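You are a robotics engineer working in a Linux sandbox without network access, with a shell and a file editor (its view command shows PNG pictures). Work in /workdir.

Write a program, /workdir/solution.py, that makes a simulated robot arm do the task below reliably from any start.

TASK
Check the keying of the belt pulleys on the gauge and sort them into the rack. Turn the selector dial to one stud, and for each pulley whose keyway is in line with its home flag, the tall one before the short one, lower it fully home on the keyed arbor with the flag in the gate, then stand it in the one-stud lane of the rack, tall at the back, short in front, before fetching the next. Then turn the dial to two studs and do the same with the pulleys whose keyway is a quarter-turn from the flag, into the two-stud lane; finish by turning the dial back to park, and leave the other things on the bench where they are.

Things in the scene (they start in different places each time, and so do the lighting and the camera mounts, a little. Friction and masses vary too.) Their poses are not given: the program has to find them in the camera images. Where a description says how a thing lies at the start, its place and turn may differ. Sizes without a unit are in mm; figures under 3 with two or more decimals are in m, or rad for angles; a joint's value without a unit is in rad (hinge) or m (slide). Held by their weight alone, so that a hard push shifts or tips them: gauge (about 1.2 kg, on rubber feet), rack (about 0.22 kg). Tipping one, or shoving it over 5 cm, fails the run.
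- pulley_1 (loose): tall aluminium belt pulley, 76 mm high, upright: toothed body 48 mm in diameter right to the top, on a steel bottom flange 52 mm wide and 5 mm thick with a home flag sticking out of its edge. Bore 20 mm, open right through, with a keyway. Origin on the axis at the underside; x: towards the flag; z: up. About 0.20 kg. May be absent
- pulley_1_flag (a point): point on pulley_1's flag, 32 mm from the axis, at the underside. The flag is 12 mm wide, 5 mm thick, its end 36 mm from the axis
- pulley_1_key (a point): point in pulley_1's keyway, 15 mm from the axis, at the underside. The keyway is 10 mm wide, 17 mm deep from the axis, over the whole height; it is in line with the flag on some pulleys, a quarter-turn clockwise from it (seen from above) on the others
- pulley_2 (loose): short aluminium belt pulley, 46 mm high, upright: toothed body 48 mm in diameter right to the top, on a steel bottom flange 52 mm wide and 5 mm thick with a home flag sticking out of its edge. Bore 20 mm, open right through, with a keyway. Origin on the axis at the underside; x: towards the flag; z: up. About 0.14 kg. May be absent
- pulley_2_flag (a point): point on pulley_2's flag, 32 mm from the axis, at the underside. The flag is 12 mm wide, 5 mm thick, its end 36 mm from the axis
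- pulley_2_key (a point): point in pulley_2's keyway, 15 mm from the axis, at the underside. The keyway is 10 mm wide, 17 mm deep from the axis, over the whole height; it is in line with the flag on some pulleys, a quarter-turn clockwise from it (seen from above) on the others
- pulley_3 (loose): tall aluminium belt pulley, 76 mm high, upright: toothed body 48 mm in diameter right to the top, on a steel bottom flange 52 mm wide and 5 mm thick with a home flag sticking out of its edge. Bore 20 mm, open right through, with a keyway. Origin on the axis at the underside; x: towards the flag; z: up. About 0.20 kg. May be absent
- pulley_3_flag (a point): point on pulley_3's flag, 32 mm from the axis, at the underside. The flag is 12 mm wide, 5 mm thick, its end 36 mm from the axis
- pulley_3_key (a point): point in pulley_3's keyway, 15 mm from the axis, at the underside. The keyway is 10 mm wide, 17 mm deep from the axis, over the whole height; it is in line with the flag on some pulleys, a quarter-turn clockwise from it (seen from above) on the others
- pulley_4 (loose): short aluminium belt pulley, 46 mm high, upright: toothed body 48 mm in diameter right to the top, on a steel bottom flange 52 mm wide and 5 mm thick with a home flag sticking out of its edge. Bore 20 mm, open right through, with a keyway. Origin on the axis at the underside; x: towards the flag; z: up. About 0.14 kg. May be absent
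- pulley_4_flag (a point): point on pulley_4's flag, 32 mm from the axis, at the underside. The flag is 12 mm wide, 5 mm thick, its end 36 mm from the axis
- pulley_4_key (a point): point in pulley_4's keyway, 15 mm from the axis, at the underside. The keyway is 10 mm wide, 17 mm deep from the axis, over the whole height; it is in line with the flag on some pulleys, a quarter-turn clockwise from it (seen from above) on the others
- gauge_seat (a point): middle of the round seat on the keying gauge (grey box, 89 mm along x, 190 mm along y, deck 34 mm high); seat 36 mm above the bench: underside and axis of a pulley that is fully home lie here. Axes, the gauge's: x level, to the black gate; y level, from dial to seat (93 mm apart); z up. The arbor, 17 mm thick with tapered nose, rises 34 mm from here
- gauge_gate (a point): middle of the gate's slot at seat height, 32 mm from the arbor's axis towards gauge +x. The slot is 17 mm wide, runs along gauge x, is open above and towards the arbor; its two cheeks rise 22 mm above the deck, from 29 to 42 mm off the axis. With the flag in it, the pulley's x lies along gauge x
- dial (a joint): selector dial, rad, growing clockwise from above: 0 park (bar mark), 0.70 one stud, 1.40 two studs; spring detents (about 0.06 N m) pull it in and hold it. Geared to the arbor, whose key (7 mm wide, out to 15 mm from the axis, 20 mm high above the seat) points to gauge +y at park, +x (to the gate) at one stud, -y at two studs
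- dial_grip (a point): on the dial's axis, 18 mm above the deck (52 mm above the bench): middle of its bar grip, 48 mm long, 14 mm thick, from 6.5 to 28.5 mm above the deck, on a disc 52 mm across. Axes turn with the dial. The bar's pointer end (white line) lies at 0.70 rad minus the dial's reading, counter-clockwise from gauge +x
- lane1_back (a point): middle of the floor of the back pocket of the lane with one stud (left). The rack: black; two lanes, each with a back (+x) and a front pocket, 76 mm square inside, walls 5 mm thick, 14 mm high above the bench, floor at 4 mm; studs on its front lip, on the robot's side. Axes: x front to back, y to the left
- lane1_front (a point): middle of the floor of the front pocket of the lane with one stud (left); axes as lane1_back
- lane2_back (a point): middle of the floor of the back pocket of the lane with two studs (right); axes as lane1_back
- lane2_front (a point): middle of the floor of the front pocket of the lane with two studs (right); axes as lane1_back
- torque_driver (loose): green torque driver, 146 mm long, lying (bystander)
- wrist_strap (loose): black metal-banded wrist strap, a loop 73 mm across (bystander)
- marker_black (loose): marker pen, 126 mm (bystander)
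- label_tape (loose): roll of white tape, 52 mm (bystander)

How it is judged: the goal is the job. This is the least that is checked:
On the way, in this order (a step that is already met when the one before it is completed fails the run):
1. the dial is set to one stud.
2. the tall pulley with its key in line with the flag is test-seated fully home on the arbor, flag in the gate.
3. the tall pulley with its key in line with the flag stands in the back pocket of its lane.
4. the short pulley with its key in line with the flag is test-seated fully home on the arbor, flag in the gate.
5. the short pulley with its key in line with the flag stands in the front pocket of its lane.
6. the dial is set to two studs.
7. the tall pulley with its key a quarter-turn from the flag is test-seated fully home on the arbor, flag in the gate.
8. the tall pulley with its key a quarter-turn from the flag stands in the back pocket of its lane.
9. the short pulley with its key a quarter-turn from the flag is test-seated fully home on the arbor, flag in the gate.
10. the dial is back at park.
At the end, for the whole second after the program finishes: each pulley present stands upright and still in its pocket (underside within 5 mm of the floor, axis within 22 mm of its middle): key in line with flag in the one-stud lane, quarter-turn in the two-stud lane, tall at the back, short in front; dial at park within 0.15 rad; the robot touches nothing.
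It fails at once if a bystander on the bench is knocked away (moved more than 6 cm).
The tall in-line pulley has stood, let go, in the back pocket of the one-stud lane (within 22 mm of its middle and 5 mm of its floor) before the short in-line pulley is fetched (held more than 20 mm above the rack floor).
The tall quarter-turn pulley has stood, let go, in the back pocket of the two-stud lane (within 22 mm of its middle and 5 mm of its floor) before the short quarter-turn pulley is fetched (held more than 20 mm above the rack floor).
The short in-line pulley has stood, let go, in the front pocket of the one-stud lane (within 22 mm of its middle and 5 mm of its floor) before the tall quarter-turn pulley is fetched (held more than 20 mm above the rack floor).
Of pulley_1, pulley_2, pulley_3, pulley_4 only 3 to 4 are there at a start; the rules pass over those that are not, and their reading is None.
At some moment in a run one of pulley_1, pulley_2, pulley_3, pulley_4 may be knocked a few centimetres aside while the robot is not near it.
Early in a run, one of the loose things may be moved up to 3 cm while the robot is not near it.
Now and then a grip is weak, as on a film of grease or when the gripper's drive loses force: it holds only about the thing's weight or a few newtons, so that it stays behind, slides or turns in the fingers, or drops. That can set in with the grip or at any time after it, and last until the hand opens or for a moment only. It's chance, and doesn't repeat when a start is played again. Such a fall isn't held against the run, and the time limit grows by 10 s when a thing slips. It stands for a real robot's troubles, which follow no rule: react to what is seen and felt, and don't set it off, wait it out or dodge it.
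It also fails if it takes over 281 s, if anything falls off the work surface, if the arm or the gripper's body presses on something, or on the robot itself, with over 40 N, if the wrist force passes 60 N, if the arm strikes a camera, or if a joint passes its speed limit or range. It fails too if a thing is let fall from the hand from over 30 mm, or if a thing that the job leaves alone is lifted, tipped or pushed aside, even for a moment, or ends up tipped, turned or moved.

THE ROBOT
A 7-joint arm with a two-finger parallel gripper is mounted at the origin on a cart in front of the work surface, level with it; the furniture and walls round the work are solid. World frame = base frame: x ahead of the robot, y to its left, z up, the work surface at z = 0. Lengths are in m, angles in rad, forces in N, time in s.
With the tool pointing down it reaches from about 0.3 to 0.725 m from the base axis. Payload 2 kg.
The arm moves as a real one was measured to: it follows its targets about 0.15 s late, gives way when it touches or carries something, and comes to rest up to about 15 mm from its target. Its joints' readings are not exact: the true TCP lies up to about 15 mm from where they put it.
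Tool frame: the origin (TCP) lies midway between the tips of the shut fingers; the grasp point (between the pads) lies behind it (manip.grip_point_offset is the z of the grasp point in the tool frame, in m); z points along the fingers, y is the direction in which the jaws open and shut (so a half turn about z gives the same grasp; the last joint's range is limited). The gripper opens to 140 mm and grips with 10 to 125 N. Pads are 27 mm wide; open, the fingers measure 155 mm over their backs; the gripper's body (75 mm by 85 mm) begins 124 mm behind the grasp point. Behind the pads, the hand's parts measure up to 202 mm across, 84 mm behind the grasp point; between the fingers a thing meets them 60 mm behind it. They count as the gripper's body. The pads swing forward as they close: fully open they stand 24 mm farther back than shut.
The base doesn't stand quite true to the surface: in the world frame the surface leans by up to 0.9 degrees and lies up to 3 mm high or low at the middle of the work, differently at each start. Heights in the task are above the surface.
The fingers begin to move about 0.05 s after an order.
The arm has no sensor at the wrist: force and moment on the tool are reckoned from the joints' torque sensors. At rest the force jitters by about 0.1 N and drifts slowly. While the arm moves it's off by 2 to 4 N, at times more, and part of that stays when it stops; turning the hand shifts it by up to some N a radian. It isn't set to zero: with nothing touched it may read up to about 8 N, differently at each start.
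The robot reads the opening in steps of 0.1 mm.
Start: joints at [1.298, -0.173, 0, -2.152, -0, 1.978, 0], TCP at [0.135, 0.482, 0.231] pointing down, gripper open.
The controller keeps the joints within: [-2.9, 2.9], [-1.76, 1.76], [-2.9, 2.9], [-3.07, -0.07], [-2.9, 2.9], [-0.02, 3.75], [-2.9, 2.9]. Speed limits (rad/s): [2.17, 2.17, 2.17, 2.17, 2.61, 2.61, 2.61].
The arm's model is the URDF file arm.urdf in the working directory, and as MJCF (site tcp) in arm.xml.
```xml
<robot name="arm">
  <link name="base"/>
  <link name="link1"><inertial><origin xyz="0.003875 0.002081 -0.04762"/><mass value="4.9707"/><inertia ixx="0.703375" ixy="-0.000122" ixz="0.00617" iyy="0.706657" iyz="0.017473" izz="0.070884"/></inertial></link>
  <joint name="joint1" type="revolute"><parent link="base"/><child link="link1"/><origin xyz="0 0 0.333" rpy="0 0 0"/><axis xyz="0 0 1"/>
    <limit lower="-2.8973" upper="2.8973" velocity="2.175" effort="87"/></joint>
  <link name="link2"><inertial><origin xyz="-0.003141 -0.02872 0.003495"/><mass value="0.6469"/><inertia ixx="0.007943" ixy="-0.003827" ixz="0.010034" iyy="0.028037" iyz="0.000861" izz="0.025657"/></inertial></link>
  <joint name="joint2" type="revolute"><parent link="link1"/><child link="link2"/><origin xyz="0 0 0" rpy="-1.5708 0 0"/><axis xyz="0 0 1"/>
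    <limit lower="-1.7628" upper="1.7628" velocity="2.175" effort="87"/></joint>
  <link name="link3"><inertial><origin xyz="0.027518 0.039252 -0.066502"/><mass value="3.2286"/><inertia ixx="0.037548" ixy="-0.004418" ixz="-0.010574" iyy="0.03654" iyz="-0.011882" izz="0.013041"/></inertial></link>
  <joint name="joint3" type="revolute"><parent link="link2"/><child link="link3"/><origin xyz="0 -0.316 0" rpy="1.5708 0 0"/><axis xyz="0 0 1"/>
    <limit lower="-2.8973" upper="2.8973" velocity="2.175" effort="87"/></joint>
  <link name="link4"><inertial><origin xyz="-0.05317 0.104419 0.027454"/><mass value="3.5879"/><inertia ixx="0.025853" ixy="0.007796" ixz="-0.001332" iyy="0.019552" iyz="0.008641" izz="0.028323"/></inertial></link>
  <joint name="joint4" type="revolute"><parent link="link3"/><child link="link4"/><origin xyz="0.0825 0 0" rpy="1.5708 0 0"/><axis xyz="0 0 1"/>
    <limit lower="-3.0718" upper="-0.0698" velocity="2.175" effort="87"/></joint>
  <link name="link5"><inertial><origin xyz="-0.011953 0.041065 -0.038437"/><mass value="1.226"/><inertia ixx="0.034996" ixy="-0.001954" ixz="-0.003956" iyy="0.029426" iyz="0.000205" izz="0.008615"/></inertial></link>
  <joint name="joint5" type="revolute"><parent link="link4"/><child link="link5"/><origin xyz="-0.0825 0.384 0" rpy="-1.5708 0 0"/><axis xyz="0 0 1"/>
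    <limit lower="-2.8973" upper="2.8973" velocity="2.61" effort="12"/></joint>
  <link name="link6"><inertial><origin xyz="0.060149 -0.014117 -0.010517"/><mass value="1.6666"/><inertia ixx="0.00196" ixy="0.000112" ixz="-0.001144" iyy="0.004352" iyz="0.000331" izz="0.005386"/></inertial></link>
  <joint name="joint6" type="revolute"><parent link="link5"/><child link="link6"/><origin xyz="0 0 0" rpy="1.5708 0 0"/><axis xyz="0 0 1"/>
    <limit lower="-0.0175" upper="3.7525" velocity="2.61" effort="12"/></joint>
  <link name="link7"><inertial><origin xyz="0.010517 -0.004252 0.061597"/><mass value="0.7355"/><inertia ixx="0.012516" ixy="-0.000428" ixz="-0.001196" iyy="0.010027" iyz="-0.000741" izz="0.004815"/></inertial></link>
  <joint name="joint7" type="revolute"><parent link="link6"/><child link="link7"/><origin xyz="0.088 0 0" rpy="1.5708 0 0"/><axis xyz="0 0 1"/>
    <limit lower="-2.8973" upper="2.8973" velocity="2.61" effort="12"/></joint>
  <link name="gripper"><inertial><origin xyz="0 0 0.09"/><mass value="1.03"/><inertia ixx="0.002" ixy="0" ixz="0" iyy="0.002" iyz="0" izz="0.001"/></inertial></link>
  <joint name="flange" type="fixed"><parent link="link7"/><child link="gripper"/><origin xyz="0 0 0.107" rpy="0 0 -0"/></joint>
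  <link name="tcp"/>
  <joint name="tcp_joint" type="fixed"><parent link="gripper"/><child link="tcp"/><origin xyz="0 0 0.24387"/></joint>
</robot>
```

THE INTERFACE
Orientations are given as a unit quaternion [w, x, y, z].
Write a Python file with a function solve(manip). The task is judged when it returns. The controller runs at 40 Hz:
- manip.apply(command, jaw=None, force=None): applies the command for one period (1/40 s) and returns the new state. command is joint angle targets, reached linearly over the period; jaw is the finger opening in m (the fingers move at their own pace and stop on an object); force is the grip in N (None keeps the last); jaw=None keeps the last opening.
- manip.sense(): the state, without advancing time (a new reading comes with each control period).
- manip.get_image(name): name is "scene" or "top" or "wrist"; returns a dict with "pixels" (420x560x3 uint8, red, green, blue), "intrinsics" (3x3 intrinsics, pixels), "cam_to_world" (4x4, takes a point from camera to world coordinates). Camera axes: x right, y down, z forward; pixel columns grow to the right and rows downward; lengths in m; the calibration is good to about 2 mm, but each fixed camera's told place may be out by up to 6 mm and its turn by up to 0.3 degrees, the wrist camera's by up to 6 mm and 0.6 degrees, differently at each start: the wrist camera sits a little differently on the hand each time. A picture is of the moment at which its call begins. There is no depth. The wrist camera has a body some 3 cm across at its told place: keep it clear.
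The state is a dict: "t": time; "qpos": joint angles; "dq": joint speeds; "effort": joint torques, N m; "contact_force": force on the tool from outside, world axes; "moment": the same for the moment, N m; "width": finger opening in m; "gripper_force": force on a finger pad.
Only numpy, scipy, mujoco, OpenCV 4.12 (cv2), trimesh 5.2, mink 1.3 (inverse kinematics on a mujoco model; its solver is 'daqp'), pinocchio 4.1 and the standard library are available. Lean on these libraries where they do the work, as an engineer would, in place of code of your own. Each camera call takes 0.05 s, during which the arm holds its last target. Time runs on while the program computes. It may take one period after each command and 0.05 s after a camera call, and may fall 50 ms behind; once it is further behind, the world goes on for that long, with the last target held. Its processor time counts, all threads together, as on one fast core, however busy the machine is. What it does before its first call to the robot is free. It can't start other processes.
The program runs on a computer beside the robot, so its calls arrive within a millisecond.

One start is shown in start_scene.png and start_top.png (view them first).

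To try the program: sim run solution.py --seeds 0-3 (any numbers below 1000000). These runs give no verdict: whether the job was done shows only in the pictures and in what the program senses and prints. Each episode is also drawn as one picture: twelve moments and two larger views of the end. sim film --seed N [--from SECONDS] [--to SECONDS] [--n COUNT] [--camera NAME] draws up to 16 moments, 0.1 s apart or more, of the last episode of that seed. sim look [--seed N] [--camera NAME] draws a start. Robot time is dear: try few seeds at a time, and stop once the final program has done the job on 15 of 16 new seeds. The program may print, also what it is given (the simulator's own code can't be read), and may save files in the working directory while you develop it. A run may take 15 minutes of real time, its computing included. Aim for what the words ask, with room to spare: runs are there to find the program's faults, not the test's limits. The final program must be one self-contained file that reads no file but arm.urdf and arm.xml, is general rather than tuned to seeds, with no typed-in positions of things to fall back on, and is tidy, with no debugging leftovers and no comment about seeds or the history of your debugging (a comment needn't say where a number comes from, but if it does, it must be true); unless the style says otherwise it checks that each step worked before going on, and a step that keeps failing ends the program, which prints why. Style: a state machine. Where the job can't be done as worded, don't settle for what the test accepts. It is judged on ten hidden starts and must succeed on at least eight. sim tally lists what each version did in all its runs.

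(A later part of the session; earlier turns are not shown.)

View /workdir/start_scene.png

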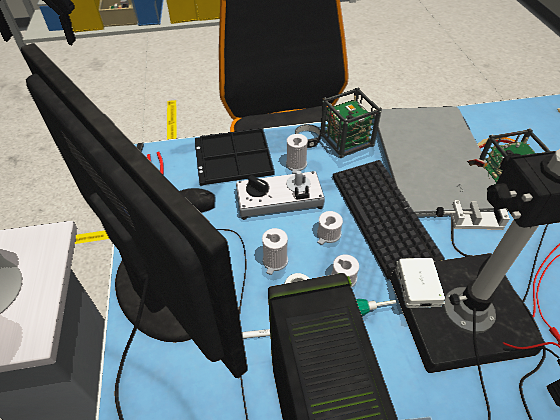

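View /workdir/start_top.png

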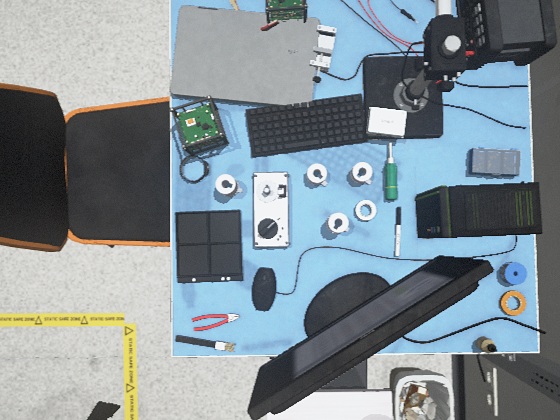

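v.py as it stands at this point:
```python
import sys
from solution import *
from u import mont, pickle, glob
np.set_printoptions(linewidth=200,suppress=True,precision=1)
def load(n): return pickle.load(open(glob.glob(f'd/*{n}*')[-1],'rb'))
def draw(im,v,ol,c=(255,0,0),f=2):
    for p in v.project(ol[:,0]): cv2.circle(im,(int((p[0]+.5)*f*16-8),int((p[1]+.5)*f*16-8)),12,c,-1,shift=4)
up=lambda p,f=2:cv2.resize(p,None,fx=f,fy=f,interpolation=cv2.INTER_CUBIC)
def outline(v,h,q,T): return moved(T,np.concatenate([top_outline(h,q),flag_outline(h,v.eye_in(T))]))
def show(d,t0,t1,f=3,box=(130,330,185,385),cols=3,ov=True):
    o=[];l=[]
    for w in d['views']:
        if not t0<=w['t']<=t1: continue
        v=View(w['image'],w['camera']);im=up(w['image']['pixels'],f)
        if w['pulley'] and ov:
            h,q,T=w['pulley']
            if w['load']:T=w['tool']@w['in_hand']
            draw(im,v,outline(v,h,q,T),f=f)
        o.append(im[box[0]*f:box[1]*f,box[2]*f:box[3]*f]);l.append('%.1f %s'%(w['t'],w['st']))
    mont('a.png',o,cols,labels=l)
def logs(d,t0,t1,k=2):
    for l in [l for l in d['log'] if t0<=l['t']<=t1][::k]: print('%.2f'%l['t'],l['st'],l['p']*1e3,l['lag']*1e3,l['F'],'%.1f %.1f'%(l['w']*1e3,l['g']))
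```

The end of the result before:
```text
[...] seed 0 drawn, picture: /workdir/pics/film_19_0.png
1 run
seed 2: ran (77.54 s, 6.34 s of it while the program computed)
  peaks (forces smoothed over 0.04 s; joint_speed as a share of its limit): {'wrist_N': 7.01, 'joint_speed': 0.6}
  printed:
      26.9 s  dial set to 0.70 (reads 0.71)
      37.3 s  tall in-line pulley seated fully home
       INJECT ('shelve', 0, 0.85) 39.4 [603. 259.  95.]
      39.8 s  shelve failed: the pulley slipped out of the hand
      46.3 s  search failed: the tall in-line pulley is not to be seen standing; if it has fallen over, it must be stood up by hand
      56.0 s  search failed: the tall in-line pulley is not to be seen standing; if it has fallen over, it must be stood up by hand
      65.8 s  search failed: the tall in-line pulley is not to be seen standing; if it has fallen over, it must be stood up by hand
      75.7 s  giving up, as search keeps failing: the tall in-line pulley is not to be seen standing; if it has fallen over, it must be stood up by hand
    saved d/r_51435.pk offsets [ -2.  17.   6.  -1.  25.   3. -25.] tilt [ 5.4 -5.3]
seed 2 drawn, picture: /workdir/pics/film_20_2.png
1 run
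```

```bash
cd /workdir; sed -n '/59.5 s/,/127.7/p' o3.txt | cut -c1-120; python -c "
from v import *
d=load(51435);o=[w['image']['pixels'] for w in d['views'] if 39<w['t']<47][:3]
mont('b.png',o,3)
d=load(53235);show(d,60,82,f=2,cols=5);logs(d,99.5,104.5,4)"
```

View /workdir/pics/a.png

View /workdir/pics/b.png

```text
      59.5 s  put_back failed: the pulley slipped out of the hand
              arbor 0.73 0.04
      60.9 s  found the tall in-line pulley again
              arbor 0.5 0.04
              at [651.06 144.01  36.04] -0.8
              arbor 0.53 0.04
              at [651.35 143.86  36.04] -1.55
              arbor 0.51 0.04
              at [651.01 144.03  36.04] -0.83
              grasp [0.61 0.61 0.71 0.75 0.79 0.69]
              gripfit 0.68 [ 0.25 -0.48  0.  ] -0.14 [-0.25 -0.08 34.01]
              grip 0.56 -0.54 -0.27 39.76 46.64
      69.5 s  the tall in-line pulley has slid -1 mm and turned -0.27 rad in the fingers
              grip 0.67 -0.33 -0.33 111.18 44.67
      69.7 s  the tall in-line pulley has slid -0 mm and turned -0.33 rad in the fingers
              locate tall in-line pulley 0.0 0.9 1.63 1.63 0.59
              at [692.44 -86.08   0.  ] -1.75
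              grasp [1.23 1.34 1.44 1.47 1.45 1.33 1.23]
              gripfit 0.83 [-0.22 -0.41  0.  ] -0.0 [-1.000e-02 -1.200e-01  3.397e+01]
              grip 0.79 -0.61 0.0 40.93 46.9
              grip 0.78 -0.83 -0.0 40.93 46.9
              rack 0.8 [-4.31  2.32] -0.04
              room 15.0
              grip 0.79 -1.01 0.0 41.48 46.9
              lower 1.45
              locate tall in-line pulley 4.0 0.84 1.55 1.55 0.91
      90.7 s  tall in-line pulley stands in its pocket
              locate short in-line pulley 0.0 0.92 1.65 1.65 0.12
              at [618.27  25.93   0.  ] -1.94
              grasp [1.33 1.42 1.48 1.26 1.33 1.18 1.33]
              gripfit 0.85 [ 0.04 -0.36  0.  ] -0.0 [-0.17 -0.07 19.1 ]
              grip 0.79 -0.52 -0.01 39.73 47.16
              grip 0.58 -0.97 0.07 39.73 47.16
              gauge [ 0.04 -0.16 -0.02] 6
              grip 0.7 -0.41 0.02 40.46 47.16
              lower 20.2
              grip 0.78 -0.93 -0.01 40.55 47.16
              lower 1.05
              seat [ 1.16 -1.55 37.02] 0.13
     104.4 s  short in-line pulley seated fully home
              grip 0.56 -1.29 0.23 40.07 47.16
     105.7 s  the short in-line pulley has slid -1 mm and turned +0.23 rad in the fingers
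              grip 0.56 -0.29 0.25 112.63 44.02
     106.0 s  the short in-line pulley has slid -0 mm and turned +0.25 rad in the fingers
              locate short in-line pulley 0.0 0.92 1.65 1.65 0.71
              at [620.95  25.21   0.  ] -2.42
              locate short in-line pulley 0.0 0.9 1.63 1.63 0.17
              at [620.81  25.11   0.  ] -2.43
              grasp [1.33 1.41 1.48 1.5  1.28 1.12 1.14]
              gripfit 0.82 [ 0.01 -0.23  0.  ] -0.0 [-1.000e-02 -9.000e-02  1.902e+01]
              grip 0.77 -0.7 0.01 40.15 46.37
              grip 0.79 -0.53 0.01 40.16 46.37
              rack 0.85 [-11.84   1.75] 0.06
              room 13.44
              grip 0.8 -0.65 0.01 40.65 46.37
              lower 0.97
              locate short in-line pulley 4.0 0.84 1.56 1.56 0.97
     127.7 s  short in-line pulley stands in its pocket
99.52 _inj_run [652.  144.6 114.4] [ 0.2 -0.4 -0.6] [ 0.8  0.8 -3.2] 47.2 39.7
99.62 _inj_run [651.7 144.5 110.5] [ 0.4 -0.4 -1. ] [-1.   1.6 -3.3] 47.2 39.7
99.72 _inj_run [651.7 144.5 101.6] [ 0.5 -0.4  0.2] [ 1.6  1.5 -5. ] 47.2 39.7
99.82 _inj_run [651.7 144.4  95.7] [ 0.4 -0.4  1.7] [-0.7  2.  -6.6] 47.2 39.7
99.92 _inj_run [652.2 144.5  95.8] [-0.1 -0.5  1.3] [ 0.3  2.5 -5.8] 47.2 39.8
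100.02 _inj_run [652.5 144.6  96.7] [-0.3 -0.6  0.4] [ 0.8  2.  -5.2] 47.2 39.8
100.12 _inj_run [652.4 144.6  97.1] [-0.3 -0.6 -0. ] [ 1.   1.5 -5.9] 47.2 39.8
100.22 _inj_run [652.1 144.5  96.8] [ 0.  -0.4 -0.4] [ 2.3  2.8 -5.7] 47.2 39.8
100.32 _inj_run [651.6 144.4  92.8] [ 0.5 -0.3 -1. ] [ 2.   0.6 -3.1] 47.2 39.8
100.42 _inj_run [651.6 144.3  86.1] [ 0.6 -0.2 -0.2] [-0.6  1.6 -6.5] 47.2 39.8
100.52 _inj_run [651.1 144.1  80.5] [ 1.  -0.   0.4] [-0.3  1.9 -5. ] 47.2 39.7
100.62 _inj_run [651.2 144.1  76.7] [ 1.  -0.   0.1] [-0.6  2.4 -4. ] 47.2 39.7
100.72 _inj_run [651.4 144.1  75.5] [ 0.7 -0.  -2.2] [-2.9  2.4  1.5] 47.2 40.3
100.82 _inj_run [651.3 144.1  75.5] [ 0.8 -0.  -5.2] [-1.9  2.5  2.4] 47.2 40.3
100.92 _inj_run [651.4 144.1  75.3] [ 0.8 -0.  -7.9] [-2.4  3.   4. ] 47.2 40.5
101.02 _inj_run [651.3 144.1  75.3] [ 0.8 -0.  -8.3] [-1.8  2.8  4.2] 47.2 40.4
101.12 _inj_run [651.3 144.1  75.3] [ 0.8 -0.  -8.3] [-1.2  2.4  3.7] 47.2 40.5
101.27 _inj_run [651.3 144.1  75.3] [ 0.8 -0.  -8.3] [-0.6  2.4  3.6] 47.2 40.5
101.37 _inj_run [651.3 144.1  75.2] [ 0.9 -0.  -8.2] [-1.2  2.8  5.5] 47.2 40.5
101.47 _inj_run [651.3 144.1  75.2] [ 0.9 -0.  -8.3] [-0.6  3.2  7.8] 47.2 40.6
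101.57 _inj_run [651.2 144.1  75.2] [ 0.9 -0.1 -8.2] [-0.4  2.5  5.2] 47.2 40.6
101.67 _inj_run [651.5 144.1  75.3] [ 0.7 -0.1 -8.3] [-1.1  1.8  4.1] 47.2 40.5
101.77 _inj_run [651.7 143.9  75.3] [ 0.5  0.2 -8.4] [0.6 1.3 1.6] 47.2 40.4
101.87 _inj_run [651.7 143.6  75.3] [ 0.4  0.4 -8.3] [-1.3  0.8  2.9] 47.2 40.4
101.97 _inj_run [651.7 143.6  75.1] [ 0.5  0.5 -8.1] [0.5 0.3 3.1] 47.2 40.2
102.07 _inj_run [650.9 143.5  72. ] [ 1.2  0.6 -5. ] [ 1.6  1.4 -5.5] 47.2 39.8
102.17 _inj_run [651.  143.5  65.2] [ 1.2  0.6 -0.4] [ 0.1  2.6 -4.5] 47.2 39.8
102.27 _inj_run [649.5 143.1  59.5] [2.6 0.9 2.2] [-1.7  2.3 -5.7] 47.2 40.0
102.37 _inj_run [648.9 143.   57.5] [3.3 1.1 1.3] [-0.5  1.3 -4.6] 47.2 40.1
102.47 _inj_run [648.8 143.   57.2] [ 3.3  1.1 -1.4] [ 0.9  3.2 -4.1] 47.2 40.0
102.57 _inj_run [648.8 142.9  56.1] [ 3.3  1.1 -3.4] [-4.5  0.3  2.6] 47.2 40.6
102.67 _inj_run [648.8 142.9  56.2] [ 3.3  1.2 -6.1] [-4.2  0.3  2.3] 47.2 40.6
102.77 _inj_run [648.8 142.9  56.1] [ 3.4  1.1 -6.1] [-4.6  1.8  3.9] 47.2 40.7
102.87 _inj_run [648.8 142.9  56.1] [ 3.4  1.1 -6.4] [-4.3  1.3  4.2] 47.2 40.7
102.97 _inj_run [648.8 143.   56.1] [ 3.4  1.1 -6.4] [-3.9  2.   3.5] 47.2 40.6
103.07 _inj_run [648.8 143.   56.1] [ 3.4  1.1 -6.4] [-4.3  1.6  3.4] 47.2 40.6
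103.17 _inj_run [648.8 142.9  56.1] [ 3.4  1.2 -6.4] [-4.2  1.3  3.4] 47.2 40.6
103.27 _inj_run [648.8 142.9  56.2] [ 3.4  1.2 -6.5] [-4.2  1.4  3.4] 47.2 40.6
103.37 _inj_run [648.8 142.9  56.1] [ 3.4  1.1 -6.4] [-4.3  1.6  3.4] 47.2 40.6
103.47 _inj_run [648.8 142.9  56.1] [ 3.4  1.1 -6.4] [-4.3  1.6  3.3] 47.2 40.6
103.57 _inj_run [648.8 142.9  56.1] [ 3.4  1.1 -6.4] [-4.2  1.7  3.2] 47.2 40.6
103.67 _inj_run [648.8 142.9  56.2] [ 3.4  1.1 -6.5] [-4.3  1.6  3.4] 47.2 40.6
103.82 _inj_run [648.8 142.9  56.1] [ 3.4  1.1 -6.4] [-4.3  1.4  3.4] 47.2 40.6
103.92 _inj_run [648.8 142.9  56.1] [ 3.4  1.1 -6.4] [-4.3  1.4  3.4] 47.2 40.6
104.02 _inj_run [648.8 143.   56.2] [ 3.4  1.1 -6.5] [-4.3  1.6  3.3] 47.2 40.6
104.12 _inj_run [648.8 143.   56.1] [ 3.4  1.1 -6.4] [-4.1  1.6  3.5] 47.2 40.6
104.22 _inj_run [648.8 142.9  56.1] [ 3.4  1.1 -6.4] [-4.2  1.5  3.4] 47.2 40.6
104.32 _inj_run [648.8 143.   56.1] [ 3.4  1.1 -6.4] [-4.   1.6  3.3] 47.2 40.6
104.42 _inj_run [648.8 143.   56.2] [ 3.4  1.1 -6.5] [-3.9  1.5  3.2] 47.2 40.6
```

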